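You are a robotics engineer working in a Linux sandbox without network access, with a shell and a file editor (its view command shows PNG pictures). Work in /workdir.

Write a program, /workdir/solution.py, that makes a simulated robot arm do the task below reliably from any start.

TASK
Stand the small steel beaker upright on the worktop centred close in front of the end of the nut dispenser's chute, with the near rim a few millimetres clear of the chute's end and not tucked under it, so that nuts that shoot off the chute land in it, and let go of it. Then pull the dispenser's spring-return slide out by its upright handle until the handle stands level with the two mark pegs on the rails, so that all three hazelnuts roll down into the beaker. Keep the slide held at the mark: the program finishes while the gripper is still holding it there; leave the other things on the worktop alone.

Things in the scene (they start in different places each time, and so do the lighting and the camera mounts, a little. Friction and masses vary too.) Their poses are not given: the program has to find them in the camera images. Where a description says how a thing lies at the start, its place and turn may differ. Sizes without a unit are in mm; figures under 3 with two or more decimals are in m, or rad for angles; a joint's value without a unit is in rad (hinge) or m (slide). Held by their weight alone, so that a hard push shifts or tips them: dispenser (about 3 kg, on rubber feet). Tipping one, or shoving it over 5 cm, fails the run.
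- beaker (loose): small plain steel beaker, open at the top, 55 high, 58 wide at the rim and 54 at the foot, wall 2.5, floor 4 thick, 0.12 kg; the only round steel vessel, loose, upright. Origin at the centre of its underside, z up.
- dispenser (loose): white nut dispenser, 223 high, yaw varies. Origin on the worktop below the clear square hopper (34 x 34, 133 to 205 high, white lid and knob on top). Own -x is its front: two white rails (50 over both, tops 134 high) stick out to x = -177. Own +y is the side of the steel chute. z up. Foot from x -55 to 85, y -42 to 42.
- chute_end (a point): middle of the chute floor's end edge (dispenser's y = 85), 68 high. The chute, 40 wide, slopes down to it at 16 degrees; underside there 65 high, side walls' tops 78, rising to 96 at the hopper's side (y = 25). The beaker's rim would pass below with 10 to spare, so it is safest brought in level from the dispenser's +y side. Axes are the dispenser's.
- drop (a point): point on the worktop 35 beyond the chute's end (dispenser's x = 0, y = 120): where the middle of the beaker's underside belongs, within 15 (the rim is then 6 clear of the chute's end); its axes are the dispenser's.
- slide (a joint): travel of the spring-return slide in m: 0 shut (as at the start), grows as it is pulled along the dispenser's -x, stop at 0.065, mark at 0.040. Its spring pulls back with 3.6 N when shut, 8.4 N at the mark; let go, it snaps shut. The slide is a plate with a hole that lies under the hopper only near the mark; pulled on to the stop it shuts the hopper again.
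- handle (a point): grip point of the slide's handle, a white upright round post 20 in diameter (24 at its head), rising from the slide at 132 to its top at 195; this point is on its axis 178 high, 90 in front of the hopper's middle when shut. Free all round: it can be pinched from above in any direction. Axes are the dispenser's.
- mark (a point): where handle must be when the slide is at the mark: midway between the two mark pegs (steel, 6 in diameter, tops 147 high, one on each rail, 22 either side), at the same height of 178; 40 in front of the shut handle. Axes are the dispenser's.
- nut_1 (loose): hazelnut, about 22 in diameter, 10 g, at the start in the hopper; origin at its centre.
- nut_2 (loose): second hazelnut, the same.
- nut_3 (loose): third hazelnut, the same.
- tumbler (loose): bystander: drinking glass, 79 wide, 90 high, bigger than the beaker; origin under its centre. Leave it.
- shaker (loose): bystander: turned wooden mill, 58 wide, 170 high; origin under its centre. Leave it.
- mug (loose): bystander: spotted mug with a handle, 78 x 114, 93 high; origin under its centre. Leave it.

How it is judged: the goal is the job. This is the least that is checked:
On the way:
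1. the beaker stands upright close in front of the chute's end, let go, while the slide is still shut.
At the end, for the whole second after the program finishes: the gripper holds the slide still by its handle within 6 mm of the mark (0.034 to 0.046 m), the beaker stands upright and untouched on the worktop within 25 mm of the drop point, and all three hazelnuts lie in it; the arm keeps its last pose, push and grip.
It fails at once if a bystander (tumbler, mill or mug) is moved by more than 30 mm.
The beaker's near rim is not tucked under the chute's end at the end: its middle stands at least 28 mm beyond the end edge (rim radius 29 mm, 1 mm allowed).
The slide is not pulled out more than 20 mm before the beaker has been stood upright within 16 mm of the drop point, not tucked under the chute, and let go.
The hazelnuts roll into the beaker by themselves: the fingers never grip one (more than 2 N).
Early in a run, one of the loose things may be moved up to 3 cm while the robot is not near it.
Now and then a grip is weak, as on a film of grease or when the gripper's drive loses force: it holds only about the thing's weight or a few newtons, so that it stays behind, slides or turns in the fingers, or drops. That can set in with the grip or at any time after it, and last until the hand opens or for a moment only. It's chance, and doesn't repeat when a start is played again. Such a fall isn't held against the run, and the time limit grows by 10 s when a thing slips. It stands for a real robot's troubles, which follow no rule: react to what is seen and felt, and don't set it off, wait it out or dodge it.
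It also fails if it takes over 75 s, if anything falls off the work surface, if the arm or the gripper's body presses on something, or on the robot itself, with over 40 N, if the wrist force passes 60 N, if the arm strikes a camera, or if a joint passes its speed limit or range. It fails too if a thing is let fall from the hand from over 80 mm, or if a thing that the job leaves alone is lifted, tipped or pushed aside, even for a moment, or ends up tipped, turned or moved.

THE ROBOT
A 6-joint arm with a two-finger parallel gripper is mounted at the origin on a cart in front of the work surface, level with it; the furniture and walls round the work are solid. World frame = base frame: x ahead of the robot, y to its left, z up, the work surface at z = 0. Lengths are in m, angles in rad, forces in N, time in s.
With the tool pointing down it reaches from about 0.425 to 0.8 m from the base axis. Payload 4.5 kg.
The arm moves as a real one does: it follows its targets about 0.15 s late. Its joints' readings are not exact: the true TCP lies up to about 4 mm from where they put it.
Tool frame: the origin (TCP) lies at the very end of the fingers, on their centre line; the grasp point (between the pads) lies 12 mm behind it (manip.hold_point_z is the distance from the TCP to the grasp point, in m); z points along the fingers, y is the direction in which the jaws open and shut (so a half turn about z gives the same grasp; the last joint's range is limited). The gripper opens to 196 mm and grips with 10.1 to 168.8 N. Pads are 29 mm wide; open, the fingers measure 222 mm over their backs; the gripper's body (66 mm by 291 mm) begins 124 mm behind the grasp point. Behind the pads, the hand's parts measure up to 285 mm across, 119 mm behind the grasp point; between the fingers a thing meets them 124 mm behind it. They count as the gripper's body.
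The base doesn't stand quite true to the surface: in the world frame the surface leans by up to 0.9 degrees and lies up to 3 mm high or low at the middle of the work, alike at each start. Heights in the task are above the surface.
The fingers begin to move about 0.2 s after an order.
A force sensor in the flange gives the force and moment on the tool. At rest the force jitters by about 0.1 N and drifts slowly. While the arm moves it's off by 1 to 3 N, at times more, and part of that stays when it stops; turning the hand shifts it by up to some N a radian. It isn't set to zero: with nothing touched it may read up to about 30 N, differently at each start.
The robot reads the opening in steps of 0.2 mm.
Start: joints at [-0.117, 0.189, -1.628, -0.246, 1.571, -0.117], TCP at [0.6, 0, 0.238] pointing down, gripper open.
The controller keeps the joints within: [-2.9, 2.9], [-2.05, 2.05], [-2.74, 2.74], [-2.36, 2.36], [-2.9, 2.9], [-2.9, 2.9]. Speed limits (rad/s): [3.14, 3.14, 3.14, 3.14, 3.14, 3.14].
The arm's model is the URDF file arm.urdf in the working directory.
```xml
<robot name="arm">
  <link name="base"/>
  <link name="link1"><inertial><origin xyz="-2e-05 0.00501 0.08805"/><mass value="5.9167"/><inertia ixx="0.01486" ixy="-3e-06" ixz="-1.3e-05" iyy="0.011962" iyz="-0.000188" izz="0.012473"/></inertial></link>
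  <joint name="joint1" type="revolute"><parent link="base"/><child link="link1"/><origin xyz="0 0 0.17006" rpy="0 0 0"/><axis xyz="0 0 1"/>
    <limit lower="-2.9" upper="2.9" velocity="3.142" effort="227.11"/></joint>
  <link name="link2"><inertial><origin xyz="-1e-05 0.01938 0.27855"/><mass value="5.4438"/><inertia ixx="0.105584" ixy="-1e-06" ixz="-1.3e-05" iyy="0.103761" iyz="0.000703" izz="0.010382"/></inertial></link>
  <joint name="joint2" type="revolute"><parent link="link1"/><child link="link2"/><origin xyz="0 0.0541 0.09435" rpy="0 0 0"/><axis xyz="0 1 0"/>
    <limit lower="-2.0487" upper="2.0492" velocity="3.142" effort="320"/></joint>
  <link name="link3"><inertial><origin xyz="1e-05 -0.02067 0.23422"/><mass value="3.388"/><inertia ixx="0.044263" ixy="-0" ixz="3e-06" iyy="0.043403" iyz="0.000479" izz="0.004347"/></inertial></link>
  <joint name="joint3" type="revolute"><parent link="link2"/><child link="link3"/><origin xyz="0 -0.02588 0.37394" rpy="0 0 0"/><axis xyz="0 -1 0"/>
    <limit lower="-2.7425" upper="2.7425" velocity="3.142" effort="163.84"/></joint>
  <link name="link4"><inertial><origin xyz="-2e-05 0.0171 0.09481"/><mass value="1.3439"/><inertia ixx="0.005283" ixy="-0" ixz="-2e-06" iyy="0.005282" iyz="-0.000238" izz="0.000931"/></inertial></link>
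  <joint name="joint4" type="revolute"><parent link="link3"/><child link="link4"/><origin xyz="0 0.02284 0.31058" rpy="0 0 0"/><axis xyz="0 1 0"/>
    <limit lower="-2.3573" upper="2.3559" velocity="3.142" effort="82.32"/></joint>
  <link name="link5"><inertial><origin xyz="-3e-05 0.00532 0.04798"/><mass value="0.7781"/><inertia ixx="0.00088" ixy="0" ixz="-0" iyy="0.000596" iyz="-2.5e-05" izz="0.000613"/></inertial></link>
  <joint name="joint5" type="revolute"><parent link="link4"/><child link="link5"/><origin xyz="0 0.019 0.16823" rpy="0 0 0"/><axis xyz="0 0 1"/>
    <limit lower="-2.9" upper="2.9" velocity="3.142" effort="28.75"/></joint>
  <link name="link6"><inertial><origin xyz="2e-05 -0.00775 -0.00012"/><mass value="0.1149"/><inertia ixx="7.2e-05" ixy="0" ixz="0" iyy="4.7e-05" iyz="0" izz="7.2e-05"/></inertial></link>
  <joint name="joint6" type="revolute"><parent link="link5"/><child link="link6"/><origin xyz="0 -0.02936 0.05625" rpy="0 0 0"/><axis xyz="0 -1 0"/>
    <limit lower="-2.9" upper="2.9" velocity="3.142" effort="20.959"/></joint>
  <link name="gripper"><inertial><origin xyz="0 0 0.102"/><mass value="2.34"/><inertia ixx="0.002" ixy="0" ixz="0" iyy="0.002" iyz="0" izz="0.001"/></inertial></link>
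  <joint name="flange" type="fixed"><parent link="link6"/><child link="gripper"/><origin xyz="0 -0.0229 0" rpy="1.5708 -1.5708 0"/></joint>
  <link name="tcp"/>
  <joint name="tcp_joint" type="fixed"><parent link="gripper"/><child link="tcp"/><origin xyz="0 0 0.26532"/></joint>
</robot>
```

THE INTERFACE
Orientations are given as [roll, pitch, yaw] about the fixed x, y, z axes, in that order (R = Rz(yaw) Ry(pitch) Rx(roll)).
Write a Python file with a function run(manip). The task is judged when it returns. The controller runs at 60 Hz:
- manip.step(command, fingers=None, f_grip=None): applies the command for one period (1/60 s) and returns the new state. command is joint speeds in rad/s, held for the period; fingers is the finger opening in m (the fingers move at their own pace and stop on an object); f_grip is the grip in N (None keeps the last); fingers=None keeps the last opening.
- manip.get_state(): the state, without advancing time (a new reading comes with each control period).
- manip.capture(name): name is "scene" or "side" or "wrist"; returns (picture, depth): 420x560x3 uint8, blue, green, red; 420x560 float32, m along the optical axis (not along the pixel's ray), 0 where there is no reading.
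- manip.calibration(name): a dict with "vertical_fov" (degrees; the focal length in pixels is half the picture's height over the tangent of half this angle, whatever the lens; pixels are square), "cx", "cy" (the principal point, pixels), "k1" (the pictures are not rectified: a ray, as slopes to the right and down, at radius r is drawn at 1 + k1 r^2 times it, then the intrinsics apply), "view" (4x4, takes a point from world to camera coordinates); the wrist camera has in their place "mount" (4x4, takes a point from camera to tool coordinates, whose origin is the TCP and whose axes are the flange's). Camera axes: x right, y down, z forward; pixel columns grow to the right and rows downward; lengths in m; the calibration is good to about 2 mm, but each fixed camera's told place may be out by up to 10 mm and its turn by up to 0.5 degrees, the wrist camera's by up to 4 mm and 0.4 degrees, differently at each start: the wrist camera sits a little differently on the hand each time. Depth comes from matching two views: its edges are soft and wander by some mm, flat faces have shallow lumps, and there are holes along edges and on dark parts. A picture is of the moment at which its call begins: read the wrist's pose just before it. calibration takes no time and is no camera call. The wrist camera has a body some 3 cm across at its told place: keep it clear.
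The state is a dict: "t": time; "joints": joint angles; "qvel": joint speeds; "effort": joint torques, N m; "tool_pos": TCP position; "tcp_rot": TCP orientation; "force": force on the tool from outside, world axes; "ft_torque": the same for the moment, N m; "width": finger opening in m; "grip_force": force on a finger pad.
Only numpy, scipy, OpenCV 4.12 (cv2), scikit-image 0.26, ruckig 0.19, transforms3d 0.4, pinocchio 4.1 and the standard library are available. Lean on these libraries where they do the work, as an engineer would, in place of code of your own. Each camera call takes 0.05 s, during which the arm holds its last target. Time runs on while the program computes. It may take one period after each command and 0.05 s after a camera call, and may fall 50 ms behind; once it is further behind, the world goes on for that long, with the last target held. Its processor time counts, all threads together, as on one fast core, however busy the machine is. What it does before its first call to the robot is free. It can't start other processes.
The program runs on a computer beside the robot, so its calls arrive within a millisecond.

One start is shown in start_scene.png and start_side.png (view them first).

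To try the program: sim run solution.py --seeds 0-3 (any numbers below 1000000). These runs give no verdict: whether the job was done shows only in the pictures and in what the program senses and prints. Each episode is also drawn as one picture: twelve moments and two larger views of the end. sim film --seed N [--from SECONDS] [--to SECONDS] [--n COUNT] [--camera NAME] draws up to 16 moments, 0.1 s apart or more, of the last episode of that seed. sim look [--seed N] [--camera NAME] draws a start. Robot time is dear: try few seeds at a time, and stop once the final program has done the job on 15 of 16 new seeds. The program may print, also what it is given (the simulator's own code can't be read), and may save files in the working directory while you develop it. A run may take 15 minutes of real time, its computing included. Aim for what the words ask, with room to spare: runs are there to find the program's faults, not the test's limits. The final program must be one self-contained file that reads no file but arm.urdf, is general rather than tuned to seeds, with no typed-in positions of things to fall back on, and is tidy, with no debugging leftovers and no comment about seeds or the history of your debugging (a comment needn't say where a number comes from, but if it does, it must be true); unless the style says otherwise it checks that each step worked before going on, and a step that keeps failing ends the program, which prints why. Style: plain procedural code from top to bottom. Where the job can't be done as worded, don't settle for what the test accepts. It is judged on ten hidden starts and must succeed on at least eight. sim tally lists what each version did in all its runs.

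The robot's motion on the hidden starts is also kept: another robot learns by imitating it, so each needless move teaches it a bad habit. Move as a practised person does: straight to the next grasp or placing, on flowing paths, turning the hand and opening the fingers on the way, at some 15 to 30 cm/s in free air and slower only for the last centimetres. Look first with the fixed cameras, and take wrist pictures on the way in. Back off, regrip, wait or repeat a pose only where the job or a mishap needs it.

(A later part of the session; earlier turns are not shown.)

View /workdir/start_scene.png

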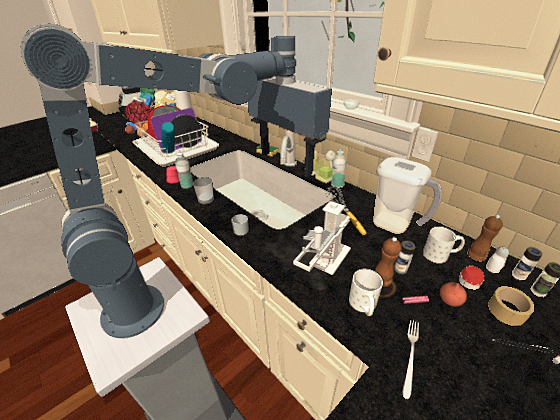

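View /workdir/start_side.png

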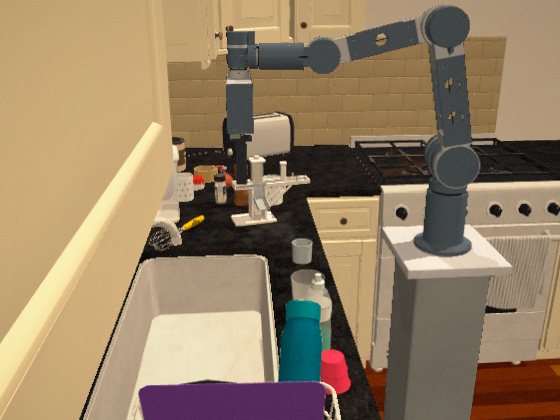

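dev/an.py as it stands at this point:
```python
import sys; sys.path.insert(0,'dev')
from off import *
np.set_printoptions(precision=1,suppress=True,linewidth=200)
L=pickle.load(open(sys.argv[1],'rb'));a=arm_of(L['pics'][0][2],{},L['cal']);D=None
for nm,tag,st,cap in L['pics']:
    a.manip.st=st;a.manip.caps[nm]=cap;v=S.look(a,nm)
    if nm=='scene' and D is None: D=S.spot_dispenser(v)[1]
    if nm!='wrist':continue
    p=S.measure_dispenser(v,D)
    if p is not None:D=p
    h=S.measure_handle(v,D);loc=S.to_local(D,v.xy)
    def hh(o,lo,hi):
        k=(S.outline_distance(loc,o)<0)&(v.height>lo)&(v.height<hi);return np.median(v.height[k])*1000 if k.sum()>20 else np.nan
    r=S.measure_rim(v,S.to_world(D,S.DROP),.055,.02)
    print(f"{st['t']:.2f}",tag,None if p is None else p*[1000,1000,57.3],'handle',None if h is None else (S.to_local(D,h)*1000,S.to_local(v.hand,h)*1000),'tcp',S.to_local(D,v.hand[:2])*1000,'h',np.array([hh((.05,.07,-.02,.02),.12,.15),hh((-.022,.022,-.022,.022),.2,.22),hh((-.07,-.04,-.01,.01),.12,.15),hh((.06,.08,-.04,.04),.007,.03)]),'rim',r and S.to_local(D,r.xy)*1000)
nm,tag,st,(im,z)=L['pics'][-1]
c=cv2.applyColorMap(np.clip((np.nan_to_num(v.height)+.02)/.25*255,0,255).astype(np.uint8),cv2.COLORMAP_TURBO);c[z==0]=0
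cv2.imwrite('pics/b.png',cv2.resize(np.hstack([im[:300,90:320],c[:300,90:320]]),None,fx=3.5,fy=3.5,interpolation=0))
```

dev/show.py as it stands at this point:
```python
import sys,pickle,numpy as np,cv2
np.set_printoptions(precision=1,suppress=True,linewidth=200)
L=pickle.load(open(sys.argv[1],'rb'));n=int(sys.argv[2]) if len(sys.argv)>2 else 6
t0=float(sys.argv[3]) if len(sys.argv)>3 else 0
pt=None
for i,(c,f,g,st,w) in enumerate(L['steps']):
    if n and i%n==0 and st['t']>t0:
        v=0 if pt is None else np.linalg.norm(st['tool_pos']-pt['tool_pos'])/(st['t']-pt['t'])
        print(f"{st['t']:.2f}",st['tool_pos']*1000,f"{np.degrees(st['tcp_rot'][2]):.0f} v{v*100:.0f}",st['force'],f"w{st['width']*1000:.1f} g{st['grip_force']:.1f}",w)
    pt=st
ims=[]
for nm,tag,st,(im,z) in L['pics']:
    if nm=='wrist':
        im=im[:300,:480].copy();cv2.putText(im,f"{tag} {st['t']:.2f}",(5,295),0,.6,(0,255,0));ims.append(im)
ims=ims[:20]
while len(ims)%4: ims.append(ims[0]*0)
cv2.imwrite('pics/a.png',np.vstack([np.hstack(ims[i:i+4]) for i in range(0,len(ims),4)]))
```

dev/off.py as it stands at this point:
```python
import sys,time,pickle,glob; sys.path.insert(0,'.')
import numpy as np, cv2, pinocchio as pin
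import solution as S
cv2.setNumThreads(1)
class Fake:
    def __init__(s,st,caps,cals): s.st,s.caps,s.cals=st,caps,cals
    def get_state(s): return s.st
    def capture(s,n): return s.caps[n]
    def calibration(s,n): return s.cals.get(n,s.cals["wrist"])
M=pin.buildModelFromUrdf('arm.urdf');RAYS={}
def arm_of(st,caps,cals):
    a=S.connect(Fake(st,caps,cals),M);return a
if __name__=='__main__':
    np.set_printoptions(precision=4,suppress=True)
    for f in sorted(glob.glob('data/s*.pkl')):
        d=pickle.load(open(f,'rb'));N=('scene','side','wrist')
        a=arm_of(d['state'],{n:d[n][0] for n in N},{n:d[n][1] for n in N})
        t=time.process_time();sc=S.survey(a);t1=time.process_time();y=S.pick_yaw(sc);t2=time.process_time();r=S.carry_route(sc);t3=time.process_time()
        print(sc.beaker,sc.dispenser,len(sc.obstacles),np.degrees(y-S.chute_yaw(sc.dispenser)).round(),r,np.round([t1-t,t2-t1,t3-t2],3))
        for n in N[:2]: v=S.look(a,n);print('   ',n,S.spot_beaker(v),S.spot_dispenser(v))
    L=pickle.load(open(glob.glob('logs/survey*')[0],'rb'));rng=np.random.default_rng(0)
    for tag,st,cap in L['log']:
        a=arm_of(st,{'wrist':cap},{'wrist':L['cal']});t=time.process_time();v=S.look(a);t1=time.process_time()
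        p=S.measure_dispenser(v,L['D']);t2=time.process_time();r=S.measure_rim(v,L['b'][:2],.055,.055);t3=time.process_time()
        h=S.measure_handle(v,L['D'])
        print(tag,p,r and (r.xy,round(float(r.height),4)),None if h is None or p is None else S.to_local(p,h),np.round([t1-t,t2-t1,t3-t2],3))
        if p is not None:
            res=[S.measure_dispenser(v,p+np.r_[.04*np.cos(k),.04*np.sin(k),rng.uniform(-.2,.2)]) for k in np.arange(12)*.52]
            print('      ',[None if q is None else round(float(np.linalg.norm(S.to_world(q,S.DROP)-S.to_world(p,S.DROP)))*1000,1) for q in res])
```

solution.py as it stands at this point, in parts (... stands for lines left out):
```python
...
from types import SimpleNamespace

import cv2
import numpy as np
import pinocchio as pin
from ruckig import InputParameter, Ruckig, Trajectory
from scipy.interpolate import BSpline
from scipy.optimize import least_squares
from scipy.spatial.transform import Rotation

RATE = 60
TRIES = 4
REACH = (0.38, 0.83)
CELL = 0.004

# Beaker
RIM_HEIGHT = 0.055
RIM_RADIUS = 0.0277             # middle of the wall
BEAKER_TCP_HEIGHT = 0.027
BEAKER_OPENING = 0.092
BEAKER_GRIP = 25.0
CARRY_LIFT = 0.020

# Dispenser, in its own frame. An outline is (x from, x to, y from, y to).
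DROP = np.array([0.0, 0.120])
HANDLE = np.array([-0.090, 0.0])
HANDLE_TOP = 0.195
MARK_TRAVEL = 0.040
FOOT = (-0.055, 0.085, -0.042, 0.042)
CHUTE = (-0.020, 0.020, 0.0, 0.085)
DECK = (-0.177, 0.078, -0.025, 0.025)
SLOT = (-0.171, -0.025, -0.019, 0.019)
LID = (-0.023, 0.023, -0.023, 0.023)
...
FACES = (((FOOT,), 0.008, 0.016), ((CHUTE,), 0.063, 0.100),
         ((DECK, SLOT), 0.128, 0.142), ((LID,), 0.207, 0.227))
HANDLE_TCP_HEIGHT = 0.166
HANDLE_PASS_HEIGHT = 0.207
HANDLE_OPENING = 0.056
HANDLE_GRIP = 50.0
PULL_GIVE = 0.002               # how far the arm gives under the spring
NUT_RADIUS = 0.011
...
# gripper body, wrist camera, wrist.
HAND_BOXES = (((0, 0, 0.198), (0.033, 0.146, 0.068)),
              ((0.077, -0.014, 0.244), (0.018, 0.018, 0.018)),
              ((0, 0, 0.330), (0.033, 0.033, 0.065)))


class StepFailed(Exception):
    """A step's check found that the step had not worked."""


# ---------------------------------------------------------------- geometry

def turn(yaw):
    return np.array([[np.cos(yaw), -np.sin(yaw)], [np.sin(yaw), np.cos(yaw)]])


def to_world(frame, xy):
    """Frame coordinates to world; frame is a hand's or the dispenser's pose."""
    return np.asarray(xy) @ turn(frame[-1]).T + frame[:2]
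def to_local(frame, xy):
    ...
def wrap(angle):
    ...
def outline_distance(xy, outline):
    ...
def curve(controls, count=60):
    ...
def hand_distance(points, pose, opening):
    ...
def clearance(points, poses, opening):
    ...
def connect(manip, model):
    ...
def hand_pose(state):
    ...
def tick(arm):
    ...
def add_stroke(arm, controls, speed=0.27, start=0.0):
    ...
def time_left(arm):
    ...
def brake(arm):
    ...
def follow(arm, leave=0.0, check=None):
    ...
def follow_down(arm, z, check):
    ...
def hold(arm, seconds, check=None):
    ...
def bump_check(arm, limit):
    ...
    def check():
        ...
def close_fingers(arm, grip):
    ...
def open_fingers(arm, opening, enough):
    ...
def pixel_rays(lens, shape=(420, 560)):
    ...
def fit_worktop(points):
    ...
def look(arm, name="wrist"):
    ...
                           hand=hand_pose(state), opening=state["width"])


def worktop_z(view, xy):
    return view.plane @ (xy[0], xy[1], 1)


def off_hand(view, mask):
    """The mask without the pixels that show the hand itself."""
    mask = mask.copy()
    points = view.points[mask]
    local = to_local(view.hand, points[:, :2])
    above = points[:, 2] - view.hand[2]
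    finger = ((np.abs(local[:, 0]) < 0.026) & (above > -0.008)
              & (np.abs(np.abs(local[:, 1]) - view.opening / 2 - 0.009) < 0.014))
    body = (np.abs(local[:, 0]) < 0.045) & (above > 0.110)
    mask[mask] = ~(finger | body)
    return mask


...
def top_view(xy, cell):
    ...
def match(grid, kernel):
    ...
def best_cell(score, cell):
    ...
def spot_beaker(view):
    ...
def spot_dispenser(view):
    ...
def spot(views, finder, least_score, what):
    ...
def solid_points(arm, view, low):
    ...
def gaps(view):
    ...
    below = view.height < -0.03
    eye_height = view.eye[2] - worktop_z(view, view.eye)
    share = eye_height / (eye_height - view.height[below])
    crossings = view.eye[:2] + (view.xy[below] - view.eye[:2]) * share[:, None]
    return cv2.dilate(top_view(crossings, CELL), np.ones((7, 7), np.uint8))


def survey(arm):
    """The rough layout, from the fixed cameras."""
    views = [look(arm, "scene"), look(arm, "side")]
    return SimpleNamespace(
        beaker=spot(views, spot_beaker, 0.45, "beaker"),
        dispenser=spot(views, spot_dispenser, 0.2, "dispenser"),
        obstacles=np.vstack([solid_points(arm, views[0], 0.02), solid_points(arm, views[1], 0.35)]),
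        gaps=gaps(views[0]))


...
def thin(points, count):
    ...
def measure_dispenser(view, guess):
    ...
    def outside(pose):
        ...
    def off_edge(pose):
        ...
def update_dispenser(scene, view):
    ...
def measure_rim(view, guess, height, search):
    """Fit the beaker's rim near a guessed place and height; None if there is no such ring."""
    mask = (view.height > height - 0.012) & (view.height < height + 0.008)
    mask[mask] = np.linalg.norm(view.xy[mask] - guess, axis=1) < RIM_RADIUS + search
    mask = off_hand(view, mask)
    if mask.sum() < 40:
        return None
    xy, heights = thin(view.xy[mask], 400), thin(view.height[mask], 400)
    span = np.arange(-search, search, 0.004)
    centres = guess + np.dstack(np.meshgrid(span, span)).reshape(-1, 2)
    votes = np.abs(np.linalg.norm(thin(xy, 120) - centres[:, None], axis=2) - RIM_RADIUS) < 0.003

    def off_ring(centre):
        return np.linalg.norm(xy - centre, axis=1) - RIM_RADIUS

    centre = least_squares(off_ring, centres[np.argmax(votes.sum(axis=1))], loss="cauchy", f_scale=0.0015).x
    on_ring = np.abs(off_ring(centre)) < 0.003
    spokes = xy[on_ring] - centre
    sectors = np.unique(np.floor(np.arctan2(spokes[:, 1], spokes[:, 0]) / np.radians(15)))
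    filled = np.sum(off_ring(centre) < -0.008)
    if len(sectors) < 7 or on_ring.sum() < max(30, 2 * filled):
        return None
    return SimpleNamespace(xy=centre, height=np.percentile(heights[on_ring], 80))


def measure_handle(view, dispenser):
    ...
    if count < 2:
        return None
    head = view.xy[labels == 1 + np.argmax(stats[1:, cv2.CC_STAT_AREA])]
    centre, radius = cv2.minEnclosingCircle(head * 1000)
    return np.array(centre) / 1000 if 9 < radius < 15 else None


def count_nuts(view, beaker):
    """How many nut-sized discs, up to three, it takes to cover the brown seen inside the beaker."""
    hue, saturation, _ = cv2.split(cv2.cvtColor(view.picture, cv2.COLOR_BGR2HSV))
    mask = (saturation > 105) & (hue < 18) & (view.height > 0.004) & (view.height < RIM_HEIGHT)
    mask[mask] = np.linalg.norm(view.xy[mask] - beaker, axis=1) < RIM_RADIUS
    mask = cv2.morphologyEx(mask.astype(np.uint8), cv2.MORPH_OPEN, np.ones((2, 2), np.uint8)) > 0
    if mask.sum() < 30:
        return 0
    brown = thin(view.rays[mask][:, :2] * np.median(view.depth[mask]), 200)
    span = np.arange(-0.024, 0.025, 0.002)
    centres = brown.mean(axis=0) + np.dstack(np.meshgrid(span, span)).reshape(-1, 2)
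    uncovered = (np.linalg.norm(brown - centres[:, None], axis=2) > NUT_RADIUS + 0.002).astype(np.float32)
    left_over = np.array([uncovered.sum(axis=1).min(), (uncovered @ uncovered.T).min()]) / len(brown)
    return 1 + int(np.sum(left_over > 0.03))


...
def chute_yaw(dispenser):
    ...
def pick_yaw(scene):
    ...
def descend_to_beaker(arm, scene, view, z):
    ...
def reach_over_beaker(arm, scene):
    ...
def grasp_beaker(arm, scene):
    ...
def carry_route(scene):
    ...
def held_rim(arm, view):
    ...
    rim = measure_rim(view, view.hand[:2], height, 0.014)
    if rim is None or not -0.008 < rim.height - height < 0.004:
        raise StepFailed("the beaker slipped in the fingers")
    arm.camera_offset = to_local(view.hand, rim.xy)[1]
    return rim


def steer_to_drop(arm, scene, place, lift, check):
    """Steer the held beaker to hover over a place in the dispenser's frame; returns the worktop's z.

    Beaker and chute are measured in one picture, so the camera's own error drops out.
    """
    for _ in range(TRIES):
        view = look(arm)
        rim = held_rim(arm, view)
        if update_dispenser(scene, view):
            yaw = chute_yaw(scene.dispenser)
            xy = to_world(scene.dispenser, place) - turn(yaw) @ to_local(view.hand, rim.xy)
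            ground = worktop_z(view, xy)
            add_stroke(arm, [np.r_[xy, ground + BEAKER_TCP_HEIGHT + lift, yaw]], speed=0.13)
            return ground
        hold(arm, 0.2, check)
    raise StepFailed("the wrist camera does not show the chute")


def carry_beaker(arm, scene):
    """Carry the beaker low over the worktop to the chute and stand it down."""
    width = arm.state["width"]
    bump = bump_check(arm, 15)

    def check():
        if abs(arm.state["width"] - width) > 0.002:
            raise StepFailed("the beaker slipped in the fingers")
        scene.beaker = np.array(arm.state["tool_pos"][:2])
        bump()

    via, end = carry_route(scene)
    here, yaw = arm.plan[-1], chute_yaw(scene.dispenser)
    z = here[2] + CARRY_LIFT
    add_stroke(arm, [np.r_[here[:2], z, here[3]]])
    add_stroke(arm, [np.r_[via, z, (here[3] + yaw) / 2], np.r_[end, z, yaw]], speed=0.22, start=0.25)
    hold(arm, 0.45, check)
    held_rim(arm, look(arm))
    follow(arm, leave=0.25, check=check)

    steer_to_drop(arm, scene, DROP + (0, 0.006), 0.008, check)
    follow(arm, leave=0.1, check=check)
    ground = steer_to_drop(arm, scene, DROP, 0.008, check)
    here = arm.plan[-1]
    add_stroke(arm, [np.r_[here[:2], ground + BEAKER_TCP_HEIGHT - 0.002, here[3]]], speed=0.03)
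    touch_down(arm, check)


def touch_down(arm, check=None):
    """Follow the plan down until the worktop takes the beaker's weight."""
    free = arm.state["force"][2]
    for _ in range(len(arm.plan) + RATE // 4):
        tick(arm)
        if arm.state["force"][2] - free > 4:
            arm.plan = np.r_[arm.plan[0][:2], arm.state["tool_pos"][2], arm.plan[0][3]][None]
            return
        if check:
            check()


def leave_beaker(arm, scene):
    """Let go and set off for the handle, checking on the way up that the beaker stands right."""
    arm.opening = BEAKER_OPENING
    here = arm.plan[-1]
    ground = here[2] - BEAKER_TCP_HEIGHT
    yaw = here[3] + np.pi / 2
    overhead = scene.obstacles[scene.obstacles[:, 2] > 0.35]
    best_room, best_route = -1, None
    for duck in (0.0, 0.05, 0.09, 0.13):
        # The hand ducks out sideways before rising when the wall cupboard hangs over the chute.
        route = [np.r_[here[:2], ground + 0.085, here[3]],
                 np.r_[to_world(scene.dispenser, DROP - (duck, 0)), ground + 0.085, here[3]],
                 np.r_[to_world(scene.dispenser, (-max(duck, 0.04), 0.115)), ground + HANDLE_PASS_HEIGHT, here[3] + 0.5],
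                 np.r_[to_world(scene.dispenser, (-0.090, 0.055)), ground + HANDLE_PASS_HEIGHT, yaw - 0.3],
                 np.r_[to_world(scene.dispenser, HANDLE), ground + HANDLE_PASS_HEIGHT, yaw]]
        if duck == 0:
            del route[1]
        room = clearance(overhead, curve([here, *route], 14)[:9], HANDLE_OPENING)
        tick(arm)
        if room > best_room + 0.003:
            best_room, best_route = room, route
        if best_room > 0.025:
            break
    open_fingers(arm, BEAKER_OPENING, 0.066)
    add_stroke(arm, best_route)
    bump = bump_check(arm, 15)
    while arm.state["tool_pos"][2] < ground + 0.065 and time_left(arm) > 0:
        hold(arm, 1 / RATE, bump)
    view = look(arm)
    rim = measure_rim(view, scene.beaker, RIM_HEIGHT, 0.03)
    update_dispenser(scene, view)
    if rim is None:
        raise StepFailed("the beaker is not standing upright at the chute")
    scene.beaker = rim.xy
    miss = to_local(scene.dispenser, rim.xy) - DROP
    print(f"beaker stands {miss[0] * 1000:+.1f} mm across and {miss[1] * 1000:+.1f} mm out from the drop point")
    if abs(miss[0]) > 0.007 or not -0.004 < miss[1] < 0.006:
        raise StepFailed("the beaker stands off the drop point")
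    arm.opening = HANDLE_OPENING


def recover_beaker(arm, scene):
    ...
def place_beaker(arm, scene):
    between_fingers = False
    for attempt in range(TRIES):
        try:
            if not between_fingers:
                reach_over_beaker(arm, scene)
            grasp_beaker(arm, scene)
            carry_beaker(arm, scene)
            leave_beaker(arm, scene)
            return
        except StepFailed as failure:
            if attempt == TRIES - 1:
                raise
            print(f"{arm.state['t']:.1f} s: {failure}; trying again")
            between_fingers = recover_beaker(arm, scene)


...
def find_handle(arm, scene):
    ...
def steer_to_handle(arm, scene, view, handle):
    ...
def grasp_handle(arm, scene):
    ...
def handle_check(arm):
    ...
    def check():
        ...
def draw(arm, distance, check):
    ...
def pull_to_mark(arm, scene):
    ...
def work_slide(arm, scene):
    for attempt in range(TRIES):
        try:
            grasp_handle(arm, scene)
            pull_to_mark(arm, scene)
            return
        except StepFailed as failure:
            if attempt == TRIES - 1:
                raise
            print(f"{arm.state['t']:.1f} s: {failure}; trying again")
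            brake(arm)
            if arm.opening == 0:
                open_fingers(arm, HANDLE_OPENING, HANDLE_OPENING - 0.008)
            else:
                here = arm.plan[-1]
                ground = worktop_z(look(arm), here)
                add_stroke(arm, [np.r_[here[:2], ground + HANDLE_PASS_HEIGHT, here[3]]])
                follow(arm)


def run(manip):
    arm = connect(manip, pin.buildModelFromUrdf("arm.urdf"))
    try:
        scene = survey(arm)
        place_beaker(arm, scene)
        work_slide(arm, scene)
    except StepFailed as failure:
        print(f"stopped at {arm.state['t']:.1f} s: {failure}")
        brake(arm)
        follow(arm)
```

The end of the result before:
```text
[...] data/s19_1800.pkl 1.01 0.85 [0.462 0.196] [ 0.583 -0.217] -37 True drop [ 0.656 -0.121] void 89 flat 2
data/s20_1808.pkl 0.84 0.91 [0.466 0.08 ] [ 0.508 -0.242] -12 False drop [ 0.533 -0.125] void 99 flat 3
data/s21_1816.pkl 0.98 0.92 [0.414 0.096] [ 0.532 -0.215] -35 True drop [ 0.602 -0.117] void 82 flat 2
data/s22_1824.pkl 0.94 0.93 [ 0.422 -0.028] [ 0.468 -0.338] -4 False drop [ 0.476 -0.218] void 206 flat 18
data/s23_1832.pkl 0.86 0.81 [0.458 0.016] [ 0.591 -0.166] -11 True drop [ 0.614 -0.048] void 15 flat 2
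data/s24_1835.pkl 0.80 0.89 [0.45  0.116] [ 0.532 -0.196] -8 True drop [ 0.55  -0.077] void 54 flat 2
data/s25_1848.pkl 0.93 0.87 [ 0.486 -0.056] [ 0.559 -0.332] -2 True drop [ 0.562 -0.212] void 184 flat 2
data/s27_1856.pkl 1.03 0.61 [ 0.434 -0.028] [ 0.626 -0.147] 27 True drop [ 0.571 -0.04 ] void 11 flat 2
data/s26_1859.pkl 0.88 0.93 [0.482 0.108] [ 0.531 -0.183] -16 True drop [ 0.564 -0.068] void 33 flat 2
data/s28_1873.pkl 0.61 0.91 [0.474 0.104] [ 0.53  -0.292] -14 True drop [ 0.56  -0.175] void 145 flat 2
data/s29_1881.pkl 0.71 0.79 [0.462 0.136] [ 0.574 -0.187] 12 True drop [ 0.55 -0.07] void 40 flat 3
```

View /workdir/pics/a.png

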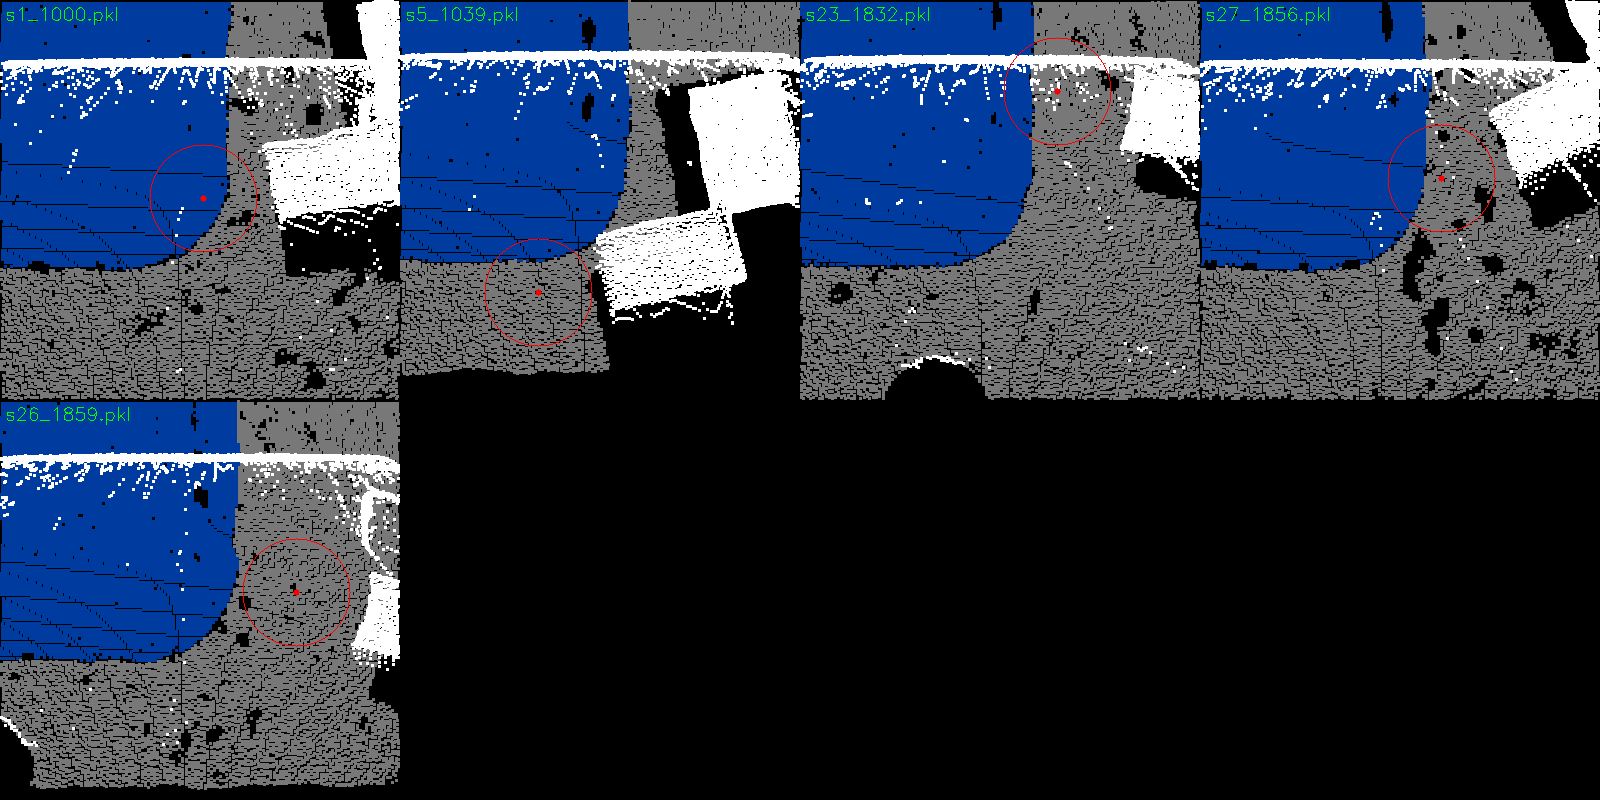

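```bash
cd /workdir; python - <<'E'
s=open('solution.py').read()
def rep(a,b):
    global s
    assert s.count(a)==1,a
    s=s.replace(a,b)
rep('''    """A step's check found that the step had not worked."""
''','''    """A step's check found that the step had not worked."""


class NoFooting(Exception):
    """There is no worktop to stand the beaker on in front of the chute."""
''')
a=s.index("def gaps(");b=s.index("def survey")
s=s[:a]+s[b:]
rep('''def off_hand(''','''def gap_points(view, depth):
    """Where the camera sees through the worktop's plane to something over `depth` below it."""
    below = view.height < -depth
    eye_height = view.eye[2] - worktop_z(view, view.eye)
    share = eye_height / (eye_height - view.height[below])
    return view.eye[:2] + (view.xy[below] - view.eye[:2]) * share[:, None]


def off_hand(''')
rep("gaps=gaps(views[0]))","""gaps=cv2.dilate(top_view(gap_points(views[0], 0.03), CELL), np.ones((7, 7), np.uint8)),
        stand=None)""")
rep('''    mask = (view.height > height - 0.012) & (view.height < height + 0.008)
''','''    # A rim is the highest thing round about; the blurred edge of something taller is not.
    highest = cv2.dilate(np.nan_to_num(view.height), np.ones((7, 7), np.uint8))
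    mask = (view.height > height - 0.012) & (highest < height + 0.008)
''')
rep('''def count_nuts(''','''def choose_stand(view, dispenser):
    """Where to stand the beaker, in the dispenser's frame: the drop point, or a few mm off it
    if the sink's edge is close. Also returns how far inside the edge that is."""
    edge = to_local(dispenser, gap_points(view, 0.006))
    edge = edge[np.linalg.norm(edge - DROP, axis=1) < 0.03]
    if len(edge) < 20:
        return DROP, np.inf
    shifts = np.dstack(np.meshgrid(np.linspace(-0.009, 0.009, 19), np.linspace(-0.002, 0.004, 7))).reshape(-1, 2)
    footing = KDTree(edge).query(DROP + shifts, k=3)[0][:, -1]
    best = np.argmax(np.minimum(footing, 0.012) - 0.35 * np.linalg.norm(shifts, axis=1))
    return DROP + shifts[best], footing[best]


def count_nuts(''')
rep("from scipy.spatial.transform","from scipy.spatial import KDTree\nfrom scipy.spatial.transform")
a=s.index("def steer_to_drop");b=s.index("def touch_down")
s=s[:a]+'''def steer_to_stand(arm, scene, short, check):
    """Steer the held beaker to hover `short` of where it is to stand; returns the worktop's z.

    Beaker and chute are measured in one picture, so the camera's own error drops out.
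    """
    for _ in range(TRIES):
        view = look(arm)
        rim = held_rim(arm, view)
        if update_dispenser(scene, view):
            break
        hold(arm, 0.2, check)
    else:
        raise StepFailed("the wrist camera does not show the chute")
    if scene.stand is None:
        scene.stand, footing = choose_stand(view, scene.dispenser)
        if footing < 0.004:
            raise NoFooting("the place in front of the chute is over the sink, so no beaker can stand there")
    yaw = chute_yaw(scene.dispenser)
    xy = to_world(scene.dispenser, scene.stand + (0, short)) - turn(yaw) @ to_local(view.hand, rim.xy)
    ground = worktop_z(view, xy)
    add_stroke(arm, [np.r_[xy, ground + BEAKER_TCP_HEIGHT + HOVER_LIFT, yaw]], speed=0.17)
    return ground


def carry_beaker(arm, scene):
    """Carry the beaker low over the worktop to the chute and stand it down."""
    width = arm.state["width"]
    bump = bump_check(arm, 15)

    def check():
        if abs(arm.state["width"] - width) > 0.002:
            raise StepFailed("the beaker slipped in the fingers")
        scene.beaker = np.array(arm.state["tool_pos"][:2])
        bump()

    via, end = carry_route(scene)
    origin, yaw = arm.plan[-1], chute_yaw(scene.dispenser)
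    at_chute = np.linalg.norm(to_local(scene.dispenser, scene.beaker) - DROP) < 0.04
    z = origin[2] + (HOVER_LIFT if at_chute else CARRY_LIFT)
    add_stroke(arm, [np.r_[origin[:2], z, origin[3]]])
    add_stroke(arm, [np.r_[via, z, (origin[3] + yaw) / 2], np.r_[end, z, yaw]], speed=0.22, start=0.25)
    hold(arm, 0.45, check)
    if time_left(arm) > 0.5:
        held_rim(arm, look(arm))
    follow(arm, leave=0.25, check=check)
    try:
        steer_to_stand(arm, scene, 0.006, check)
    except NoFooting:
        add_stroke(arm, [np.r_[via, z, yaw], np.r_[origin[:2], z, origin[3]]], speed=0.22, start=time_left(arm))
        follow(arm, check=check)
        touch_down(arm, origin[2])
        open_fingers(arm, BEAKER_OPENING, BEAKER_OPENING - 0.01)
        raise
    follow(arm, leave=0.1, check=check)
    ground = steer_to_stand(arm, scene, 0.0, check)
    touch_down(arm, ground + BEAKER_TCP_HEIGHT, check)


'''+s[b:]
rep('''def touch_down(arm, check=None):
    """Follow the plan down until the worktop takes the beaker's weight."""
    free = arm.state["force"][2]
    for _ in range(len(arm.plan) + RATE // 4):
''','''def touch_down(arm, z, check=None):
    """Sink to just below z, stopping as soon as the worktop takes the beaker's weight."""
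    here = arm.plan[-1]
    add_stroke(arm, [np.r_[here[:2], z - 0.002, here[3]]], speed=0.03)
    free = arm.state["force"][2]
    for _ in range(len(arm.plan) + 4):
''')
rep('''        here = arm.plan[-1]
        add_stroke(arm, [np.r_[here[:2], worktop_z(view, here) + BEAKER_TCP_HEIGHT, here[3]]], speed=0.03)
        touch_down(arm)
''','''        touch_down(arm, worktop_z(view, view.hand) + BEAKER_TCP_HEIGHT)
''')
rep("CARRY_LIFT = 0.020\n","CARRY_LIFT = 0.020\nHOVER_LIFT = 0.008              # low enough for the rim to stay below the chute\n")
rep('''    miss = to_local(scene.dispenser, rim.xy) - DROP
    print(f"beaker stands {miss[0] * 1000:+.1f} mm across and {miss[1] * 1000:+.1f} mm out from the drop point")
    if abs(miss[0]) > 0.007 or not -0.004 < miss[1] < 0.006:
''','''    across, out = to_local(scene.dispenser, rim.xy) - DROP
    print(f"beaker stands {across * 1000:+.1f} mm across and {out * 1000:+.1f} mm out from the drop point")
    if abs(across - scene.stand[0]) > 0.005 or not -0.0045 < out < 0.007:
''')
rep('''    except StepFailed as failure:
        print(f"stopped''','''    except (StepFailed, NoFooting) as failure:
        print(f"stopped''')
rep('''    arm = connect(manip, pin''','''    cv2.setNumThreads(1)
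    arm = connect(manip, pin''')
open('solution.py','w').write(s)
E
for r in 1580 1578 1584; do python dev/an.py logs/r$r.pkl; done
cat > dev/clear.py <<'E'
import sys; sys.path.insert(0,'dev')
from off import *
def box(x0,x1,y0,y1,z0,z1): return np.stack(np.meshgrid(*[np.linspace(a,b,max(2,int((b-a)/.005))) for a,b in((x0,x1),(y0,y1),(z0,z1))]),-1).reshape(-1,3)
parts=dict(lid=np.vstack([box(-.024,.024,-.024,.024,.14,.214),box(-.01,.01,-.01,.01,.214,.223)]),deck=box(-.177,.08,-.025,.025,.125,.138),peg=box(-.133,-.127,-.025,.025,.134,.147),chute=box(-.02,.02,.025,.085,.065,.09),handle=box(-.102,-.078,-.012,.012,.135,.195))
for f in sys.argv[1:]:
    L=pickle.load(open(f,'rb'));a=arm_of(L['pics'][0][2],{},L['cal']);D=None
    for nm,tag,st,cap in L['pics']:
        a.manip.st=st;a.manip.caps[nm]=cap;v=S.look(a,nm)
        if nm=='scene' and D is None: D=S.spot_dispenser(v)[1];obs=S.solid_points(a,v,.02)
        if nm=='wrist':
            p=S.measure_dispenser(v,D);D=D if p is None else p
            if tag=='leave_beaker':g=S.worktop_z(v,D);break
    else: continue
    steps=[s for s in L['steps'][::2] if not any(k in s[4] for k in('draw','pull','close_fingers/grasp_h'))]
    out={}
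    P={k:np.c_[S.to_world(D,p[:,:2]),p[:,2]+g] for k,p in parts.items()};P['over']=obs[obs[:,2]>.35]
    rest=obs[(obs[:,2]<.35)&(S.outline_distance(S.to_local(D,obs[:,:2]),(-.18,.09,-.045,.09))>.03)&(np.linalg.norm(obs[:,:2]-S.spot_beaker(S.look(arm_of(L['pics'][0][2],{'scene':L['pics'][0][3]},L['cal']),'scene'))[1],axis=1)>.045)];P['rest']=rest
    for k,p in P.items():
        d=[np.sort(S.hand_distance(p,S.hand_pose(s[3]),s[3]['width']))[2 if k in('over','rest') else 0] for s in steps];i=np.argmin(d);out[k]=f"{d[i]*1000:.0f}@{steps[i][3]['t']:.1f}"
    print(f,out)
E
python dev/clear.py logs/r1578.pkl logs/r1579.pkl logs/r1584.pkl; python dev/show.py logs/r1584.pkl 6
```

```text
1.87 reach_over_beaker [ 588.  -135.4   11.6] handle None tcp [-53.8 265. ] h [ nan  nan  nan 12.3] rim None
2.27 grasp_beaker None handle None tcp [-56.3 272.2] h [nan nan nan nan] rim None
3.65 carry_beaker None handle None tcp [-57.7 273.1] h [nan nan nan nan] rim None
4.13 steer_to_drop [ 586.2 -134.8   11.4] handle None tcp [-44.1 206.8] h [ nan  nan  nan 12.2] rim None
4.78 steer_to_drop [ 585.8 -134.8   11. ] handle None tcp [ -7.9 135.4] h [138.6   nan 132.5  12.4] rim [ -9.  134.4]
6.35 leave_beaker [ 586.2 -134.2   11.3] handle (array([-90.4,   0.5]), array([115.8, -92.9])) tcp [ -0.9 119. ] h [138.7 213.8 132.6  12.4] rim None
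6.68 recover_beaker [ 586.3 -134.4   11.3] handle (array([-90.5,   0.3]), array([105.9, -96.3])) tcp [ -8.9 117.9] h [138.7 213.8 132.6  12.6] rim None
6.73 reach_over_beaker [ 586.2 -134.5   11.2] handle (array([-89.9,   0.1]), array([106. , -95.8])) tcp [ -9.3 118.1] h [138.7 213.8 132.7  12.5] rim None
7.72 grasp_beaker [ 586.9 -133.6   11.7] handle (array([-90.4,   1.4]), array([ 58.6, -88. ])) tcp [-2.  59.6] h [138.6 213.7 132.6  12.5] rim None
8.98 recover_beaker None handle (array([-85. ,   0.9]), array([ 60.1, -83.1])) tcp [-1.5 60.5] h [139.7 213.7 132.5   nan] rim None
9.48 recover_beaker None handle (array([-86.4,  -0.1]), array([ 60.9, -83.8])) tcp [-2.2 60.2] h [142.3 213.8 132.5   nan] rim None
10.35 recover_beaker [ 585.5 -133.9   12.7] handle (array([-90.2,   1.3]), array([ 61.1, -89.2])) tcp [ 0.5 60.1] h [138.6 213.7 132.5  12.4] rim None
1.59 reach_over_beaker [ 651.6 -157.1   38.1] handle None tcp [-36.3 213.7] h [138.1   nan   nan  12.4] rim None
1.99 grasp_beaker [ 651.1 -157.2   38.3] handle None tcp [-41.1 217.9] h [ nan  nan  nan 12.3] rim None
3.36 carry_beaker [ 651.2 -157.    38.3] handle None tcp [-42.9 218. ] h [ nan  nan  nan 12.2] rim None
3.59 steer_to_drop [ 651.3 -156.9   38.6] handle None tcp [-39.9 201.4] h [ nan  nan  nan 12.2] rim None
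4.24 steer_to_drop [ 651.  -156.9   38.3] handle None tcp [-11.1 133.4] h [138.5   nan 132.4  12.3] rim [ -8.5 133.4]
5.54 leave_beaker [ 651.3 -156.2   38.4] handle (array([-89.9,  -0.2]), array([115.4, -88.7])) tcp [ -5.1 118.1] h [138.5 213.5 132.4  12.2] rim [ -0.  118.9]
6.54 grasp_handle [ 649.  -158.1   38.6] handle (array([-89.3,   0.2]), array([  9.6, -54.7])) tcp [-77.5  54.5] h [138.6 213.6 132.3  12.4] rim [ -0.5 119.4]
7.22 find_handle [ 648.6 -158.7   39. ] handle (array([-89.9,   0.4]), array([-0.2,  2.2])) tcp [-89.8  -1.8] h [138.6 213.7 132.5  12.4] rim [  0.1 119. ]
8.94 find_handle [ 648.3 -159.4   38.8] handle (array([-129. ,    1.9]), array([0.1, 3.4])) tcp [-129.1   -1.5] h [  nan 213.7 132.4  12.5] rim [ -0.1 121.1]
9.19 find_handle [ 648.3 -159.5   38.7] handle (array([-128.7,    1.2]), array([0.4, 2.8])) tcp [-129.1   -1.6] h [  nan 213.6 132.5  12.4] rim [ -0.3 121.4]
3.08 reach_over_beaker None handle None tcp [-237.3  410.6] h [nan nan nan nan] rim None
3.55 grasp_beaker None handle None tcp [-241.2  409.1] h [nan nan nan nan] rim None
5.50 carry_beaker None handle None tcp [-220.1  405.4] h [nan nan nan nan] rim None
6.88 steer_to_drop [ 555.5 -317.2  -23.8] handle None tcp [-79.2 192.4] h [ nan  nan  nan 12.2] rim None
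7.58 steer_to_drop [ 555.9 -316.4  -23.9] handle None tcp [ -8.4 135.1] h [138.5   nan 132.4  12.4] rim [ -8.7 133.2]
8.90 leave_beaker [ 556.1 -315.7  -23.7] handle (array([-90.8,   0. ]), array([116.8, -93.1])) tcp [ -1.2 119.6] h [138.6 213.7 132.5  12.3] rim [  1.9 119.4]
9.90 grasp_handle [ 555.6 -316.8  -24.2] handle (array([-89.5,  -0.4]), array([ 12. , -55.5])) tcp [-79.9  55.5] h [138.5 213.7 132.5  12.2] rim [  0.1 120.2]
10.58 find_handle [ 556.  -317.5  -23.4] handle (array([-89.8,   0.8]), array([-0.2, -1.6])) tcp [-89.6   2.4] h [138.6 213.7 132.5  12.7] rim [  1.1 119.3]
12.33 find_handle [ 555.3 -317.2  -23.5] handle (array([-130.4,    0.6]), array([-0.1, -0.4])) tcp [-130.4    1. ] h [  nan 213.7 132.4  13.1] rim [  1.7 121.8]
12.58 find_handle [ 555.3 -317.   -23.6] handle (array([-130.4,    0.7]), array([-0. ,  0.1])) tcp [-130.4    0.6] h [  nan 213.7 132.4  12.6] rim [  1.6 121.3]
logs/r1578.pkl {'lid': '33@4.9', 'deck': '37@7.3', 'peg': '34@7.3', 'chute': '19@4.9', 'handle': '13@7.2', 'over': '40@7.0', 'rest': '134@7.3'}
logs/r1579.pkl {'lid': '33@6.6', 'deck': '34@9.0', 'peg': '33@9.0', 'chute': '20@6.5', 'handle': '13@9.0', 'over': '54@7.5', 'rest': '45@6.4'}
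logs/r1584.pkl {'lid': '33@8.4', 'deck': '35@10.7', 'peg': '34@10.7', 'chute': '21@8.2', 'handle': '13@9.9', 'over': '54@9.4', 'rest': '48@8.2'}
1.52 [599.6   0.1 237.7] -0 v0 [1.7 0.1 0.5] w196.6 g0.0 follow/follow_down
1.62 [599.6   0.1 237.6] -0 v0 [1.9 0.  0.6] w196.6 g0.0 follow/follow_down
1.73 [599.    0.7 237.6] -1 v2 [ 3.2 -1.4  0.8] w195.6 g0.0 follow/follow_down
1.82 [596.3   4.2 237.7] -3 v6 [ 3.  -1.5  0.5] w179.5 g0.0 follow/follow_down
1.93 [590.6  11.5 237.7] -8 v11 [ 3.7 -2.4 -0.6] w157.9 g0.0 follow/follow_down
2.02 [582.1  22.5 237.8] -16 v15 [ 1.5 -0.6  0.9] w135.8 g0.0 follow/follow_down
2.12 [572.1  35.6 237.9] -25 v17 [ 2.3 -1.2  1.2] w113.6 g0.0 follow/follow_down
2.23 [561.4  49.3 237.9] -35 v17 [ 3.3 -1.5  0.7] w95.7 g0.0 follow/follow_down
2.33 [550.7  63.1 237.9] -45 v18 [ 4.3 -0.9  0.4] w92.4 g0.0 follow/follow_down
2.42 [539.9  77.  238. ] -54 v18 [ 2.9 -3.   1.8] w92.1 g0.0 follow/follow_down
2.52 [529.1  90.9 238. ] -64 v18 [ 1.1 -2.3  0.6] w91.9 g0.0 follow/follow_down
2.62 [518.3 104.8 238. ] -74 v18 [ 4.7 -2.2 -2.2] w91.9 g0.0 follow/follow_down
2.73 [507.6 118.6 237.8] -84 v17 [ 3.7 -2.   0.5] w91.9 g0.0 follow/follow_down
2.83 [497.4 132.  235. ] -93 v17 [ 1.7 -0.7  2.5] w91.9 g0.0 follow/follow_down
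2.92 [489.  143.1 225.9] -101 v17 [ 1.2 -1.8  1.1] w91.9 g0.0 follow/follow_down
3.02 [483.3 150.7 211. ] -106 v18 [ 0.8 -2.3  1.9] w91.9 g0.0 follow/follow_down
3.25 [478.2 155.5 177. ] -110 v6 [ 1.2 -2.8 -1.1] w91.9 g0.0 follow/follow_down
3.35 [479.3 155.8 168.6] -110 v13 [ 2.1 -2.5  2.3] w91.9 g0.0 follow/follow_down
3.45 [478.4 154.6 151.8] -110 v19 [ 0.7 -1.6  0.8] w91.9 g0.0 follow/follow_down
3.55 [477.2 152.9 132.3] -110 v20 [ 0.3 -0.5  1.1] w91.9 g0.0 follow/follow_down
3.70 [476.2 152.  107.3] -110 v13 [ 1.8 -1.9  0.2] w91.9 g0.0 follow/grasp_beaker
3.80 [477.1 151.4  96.3] -110 v9 [ 1.  -0.8 -1.7] w91.9 g0.0 follow/grasp_beaker
3.90 [481.3 149.3  91.4] -110 v7 [ 0.7 -1.8 -0.5] w91.9 g0.0 follow/grasp_beaker
4.00 [488.9 146.4  90.5] -110 v8 [ 2.6 -3.   0.4] w91.9 g0.0 follow/grasp_beaker
4.10 [494.  144.4  90.3] -110 v3 [ 1.8 -2.5  1.5] w91.9 g0.0 follow/grasp_beaker
4.20 [496.1 143.8  87.4] -110 v5 [ 2.9 -2.   2.1] w91.9 g0.0 follow/grasp_beaker
4.30 [497.1 143.7  78.7] -110 v12 [ 2.5 -2.3  2.3] w91.9 g0.0 follow/grasp_beaker
4.40 [497.  143.6  64.7] -110 v15 [ 2.3 -2.3  1.6] w91.9 g0.0 follow/grasp_beaker
4.50 [496.9 143.6  49.2] -110 v15 [ 1.2 -1.9  0. ] w91.9 g0.0 follow/grasp_beaker
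4.60 [496.5 143.5  35.3] -110 v12 [ 1.9 -1.7 -0.3] w91.9 g0.0 close_fingers/grasp_beaker
4.70 [496.2 143.4  27. ] -110 v6 [ 1.7 -1.8  0. ] w91.9 g0.0 close_fingers/grasp_beaker
4.80 [496.2 143.5  24.2] -110 v1 [ 1.5 -1.9 -0.4] w91.1 g0.0 close_fingers/grasp_beaker
4.90 [496.4 143.5  23.7] -110 v0 [ 1.1 -1.8  0.6] w75.0 g0.0 close_fingers/grasp_beaker
5.00 [496.4 143.5  23.5] -110 v0 [ 0.5 -2.3  1.2] w57.5 g25.0 close_fingers/grasp_beaker
5.10 [496.4 143.5  23.5] -110 v0 [ 0.7 -2.1  3.2] w57.5 g24.9 hold/carry_beaker
5.20 [496.4 143.5  23.5] -110 v0 [ 2.5 -1.9  2.2] w57.5 g24.9 hold/carry_beaker
5.30 [494.6 143.2  24.7] -110 v4 [ 1.5 -2.3 -3.9] w57.5 g25.0 hold/carry_beaker
5.40 [494.8 143.2  31.7] -110 v8 [ 1.8 -1.6 -1.4] w57.5 g25.0 hold/carry_beaker
5.50 [495.8 142.2  39.1] -110 v6 [ 1.6 -1.2 -1.3] w57.5 g25.0 hold/carry_beaker
5.65 [496.5 134.7  43.1] -110 v7 [ 2.5  0.6 -0.5] w57.5 g25.0 follow/carry_beaker
5.75 [495.6 122.7  42.8] -110 v15 [ 2.   0.7 -1. ] w57.5 g25.0 follow/carry_beaker
5.85 [495.9 104.3  42.7] -110 v20 [ 1.2 -1.2 -1.6] w57.5 g25.0 follow/carry_beaker
5.95 [497.3  83.3  42.8] -110 v21 [ 2.1 -1.4 -1.4] w57.5 g25.0 follow/carry_beaker
6.05 [499.6  61.7  42.8] -110 v22 [ 1.2 -2.6 -0.3] w57.5 g25.0 follow/carry_beaker
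6.15 [502.9  40.1  43.3] -110 v22 [ 0.8 -2.6 -1.4] w57.5 g25.0 follow/carry_beaker
6.25 [507.6  18.6  43.6] -110 v22 [ 0.7 -0.9 -1.1] w57.5 g25.0 follow/carry_beaker
6.35 [513.2  -2.6  43.7] -110 v22 [ 0.7  0.2 -2.4] w57.5 g25.0 follow/carry_beaker
6.45 [519.9 -23.6  43.7] -110 v22 [ 1.7 -2.6 -1.6] w57.5 g25.0 follow/carry_beaker
6.55 [527.6 -44.1  43.7] -110 v22 [ 0.5 -1.5 -2.2] w57.5 g25.0 follow/carry_beaker
6.65 [536.4 -64.2  43.7] -110 v22 [ 1.7 -0.4 -2. ] w57.5 g25.0 follow/carry_beaker
6.75 [546.3 -83.9  43.8] -110 v22 [ 2.8 -0.6 -0.8] w57.5 g25.0 follow/carry_beaker
6.85 [ 557.1 -103.    43.8] -110 v22 [ 1.1 -2.1 -2.5] w57.5 g25.0 follow/carry_beaker
7.00 [ 571.8 -126.7   44. ] -110 v13 [ 2.6 -3.  -0.9] w57.5 g25.0 follow/carry_beaker
7.10 [ 578.2 -136.4   43.7] -110 v11 [ 2.2 -1.5 -1.9] w57.5 g25.0 follow/carry_beaker
7.20 [ 584.3 -146.1   43.1] -110 v11 [ 1.9 -1.8 -1.2] w57.5 g25.0 follow/carry_beaker
7.30 [ 589.5 -156.7   41.6] -111 v12 [ 1.6 -1.6 -2.2] w57.5 g25.0 follow/carry_beaker
7.40 [ 594.3 -168.2   39.7] -112 v13 [ 1.3 -1.5 -2.2] w57.5 g25.0 follow/carry_beaker
7.50 [ 599.2 -180.    37.8] -112 v13 [ 3.1 -1.8 -1.1] w57.5 g25.0 follow/carry_beaker
7.65 [ 605.3 -195.4   35.4] -113 v10 [ 2.1 -3.9 -1.2] w57.5 g25.0 touch_down/carry_beaker
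7.75 [ 607.  -200.    34.6] -114 v3 [ 1.5 -2.1 -1.6] w57.5 g25.0 touch_down/carry_beaker
7.85 [ 607.  -202.5   33. ] -114 v4 [ 1.  -2.4 -1. ] w57.5 g25.0 touch_down/carry_beaker
7.95 [ 606.9 -205.3   30.9] -114 v3 [ 1.4 -2.2 -0.3] w57.5 g25.0 touch_down/carry_beaker
8.05 [ 606.5 -206.4   28. ] -114 v3 [ 1.8 -2.7 -0.8] w57.5 g25.0 touch_down/carry_beaker
8.15 [ 606.9 -206.9   26.2] -114 v2 [-0.1 -1.3  8. ] w57.5 g24.9 open_fingers/leave_beaker
8.25 [ 607.  -206.9   26.2] -114 v0 [ 3.  -2.3  3.5] w57.5 g24.9 open_fingers/leave_beaker
8.35 [ 606.3 -206.7   26.1] -114 v1 [ 2.  -2.3  0.3] w60.1 g0.0 open_fingers/leave_beaker
8.45 [ 605.9 -206.5   25.9] -114 v0 [ 1.6 -2.4 -0. ] w78.1 g0.0 hold/leave_beaker
8.55 [ 605.8 -206.5   26.4] -114 v1 [ 1.9 -2.7 -0.7] w90.1 g0.0 hold/leave_beaker
8.65 [ 605.1 -206.2   29.1] -114 v5 [ 2.1 -1.7 -1.4] w91.8 g0.0 hold/leave_beaker
8.75 [ 604.9 -206.2   38.6] -114 v13 [ 1.6 -2.  -2.8] w91.9 g0.0 hold/leave_beaker
8.85 [ 604.  -206.    55.3] -113 v20 [ 1.5 -2.1 -2.3] w91.9 g0.0 hold/leave_beaker
9.00 [ 600.9 -205.3   88.9] -110 v20 [ 3.7 -3.3  2.1] w91.9 g0.0 follow/grasp_handle
9.10 [ 596.7 -204.   106.3] -107 v20 [ 4.2 -1.7 -2. ] w91.9 g0.0 follow/grasp_handle
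9.20 [ 591.1 -202.4  128. ] -103 v24 [ 2.5 -2.2 -0.2] w87.2 g0.0 follow/grasp_handle
9.30 [ 584.1 -200.8  150.9] -98 v24 [ 2.  -3.1  1.7] w68.0 g0.0 follow/grasp_handle
9.40 [ 574.9 -200.3  172.1] -91 v22 [ 2.3 -1.7  1.7] w57.5 g0.0 follow/grasp_handle
9.50 [ 563.5 -201.9  189.7] -84 v20 [ 4.4 -3.4  3.1] w56.2 g0.0 follow/grasp_handle
9.60 [ 550.1 -206.1  201.8] -75 v18 [ 2.9 -1.5  3.1] w56.1 g0.0 follow/grasp_handle
9.70 [ 535.  -212.5  206.7] -65 v17 [ 2.6 -1.4  1. ] w56.1 g0.0 follow/grasp_handle
9.80 [ 519.8 -221.5  207.7] -55 v18 [1.7 0.5 1.4] w56.1 g0.0 follow/grasp_handle
9.90 [ 505.4 -233.4  207.6] -46 v19 [ 2.4 -0.8  1.1] w56.1 g0.0 follow/grasp_handle
10.05 [ 490.2 -251.8  207.6] -36 v13 [ 2.8  1.  -1. ] w56.1 g0.0 follow/grasp_handle
10.15 [ 483.3 -262.8  207.6] -31 v13 [ 1.9 -0.7 -0.5] w56.1 g0.0 follow/grasp_handle
10.25 [ 478.1 -272.2  207.6] -27 v9 [ 2.1 -2.  -0.5] w56.1 g0.0 follow/grasp_handle
10.35 [ 475.9 -277.7  207.1] -25 v5 [ 1.5 -1.2  1.4] w56.1 g0.0 follow/grasp_handle
10.45 [ 475.2 -279.5  200.5] -24 v9 [ 1.2 -0.9  1.4] w56.1 g0.0 follow/grasp_handle
10.55 [ 474.7 -279.7  189.4] -24 v12 [ 2.  -0.1  0.7] w56.1 g0.0 follow/grasp_handle
10.70 [ 474.3 -279.5  174.1] -24 v7 [ 2.6 -0.6 -0.8] w56.1 g0.0 follow/grasp_handle
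10.80 [ 474.5 -279.8  169.1] -24 v4 [ 1.9 -0.  -0. ] w56.1 g0.0 close_fingers/grasp_handle
10.90 [ 474.6 -280.4  166.9] -24 v1 [ 2.  -0.8 -0.1] w56.1 g0.0 close_fingers/grasp_handle
11.00 [ 474.7 -280.7  166.4] -23 v0 [ 2.8 -0.4  0.4] w48.4 g0.0 close_fingers/grasp_handle
11.10 [ 474.7 -280.8  166.2] -23 v0 [ 2.6 -0.5  0.5] w28.4 g0.0 close_fingers/grasp_handle
11.20 [ 474.6 -281.1  166.2] -23 v0 [ 1.1 -1.4  1.5] w21.5 g48.9 close_fingers/grasp_handle
11.30 [ 474.5 -281.1  166.1] -23 v0 [ 0.9 -1.7  2.3] w21.5 g48.9 hold/draw
11.40 [ 474.  -280.9  166.1] -23 v2 [ 6.9 -3.7  2.3] w21.5 g48.9 hold/draw
11.50 [ 470.4 -279.3  166.1] -23 v5 [ 6.7 -4.   1.2] w21.5 g48.9 hold/draw
11.60 [ 465.2 -277.   166.1] -23 v6 [ 7.3 -4.8 -1. ] w21.5 g48.9 hold/draw
11.70 [ 459.6 -274.6  166.1] -23 v6 [ 7.6 -5.  -2.5] w21.5 g49.0 hold/draw
11.80 [ 454.  -272.2  166.1] -23 v6 [ 8.  -4.8 -4.5] w21.5 g49.0 hold/draw
11.90 [ 448.5 -269.9  166.2] -23 v6 [ 9.9 -5.1 -4.4] w21.5 g49.0 hold/draw
12.00 [ 443.  -267.5  166.2] -23 v6 [ 9.8 -5.  -5.8] w21.5 g49.0 hold/draw
12.10 [ 438.5 -265.6  166.2] -23 v4 [ 9.3 -5.6 -5.4] w21.5 g49.0 hold/draw
12.20 [ 436.7 -264.6  166.2] -23 v1 [ 9.9 -4.9 -5.6] w21.5 g50.4 hold/draw
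12.30 [ 436.2 -264.4  166.2] -23 v0 [10.1 -4.8 -5.3] w21.5 g50.5 hold/draw
12.45 [ 436.  -264.3  166.2] -23 v0 [ 9.9 -4.9 -4.7] w21.5 g50.4 hold/pull_to_mark
12.55 [ 436.  -264.3  166.2] -23 v0 [10.2 -4.8 -5.1] w21.5 g50.4 hold/pull_to_mark
```

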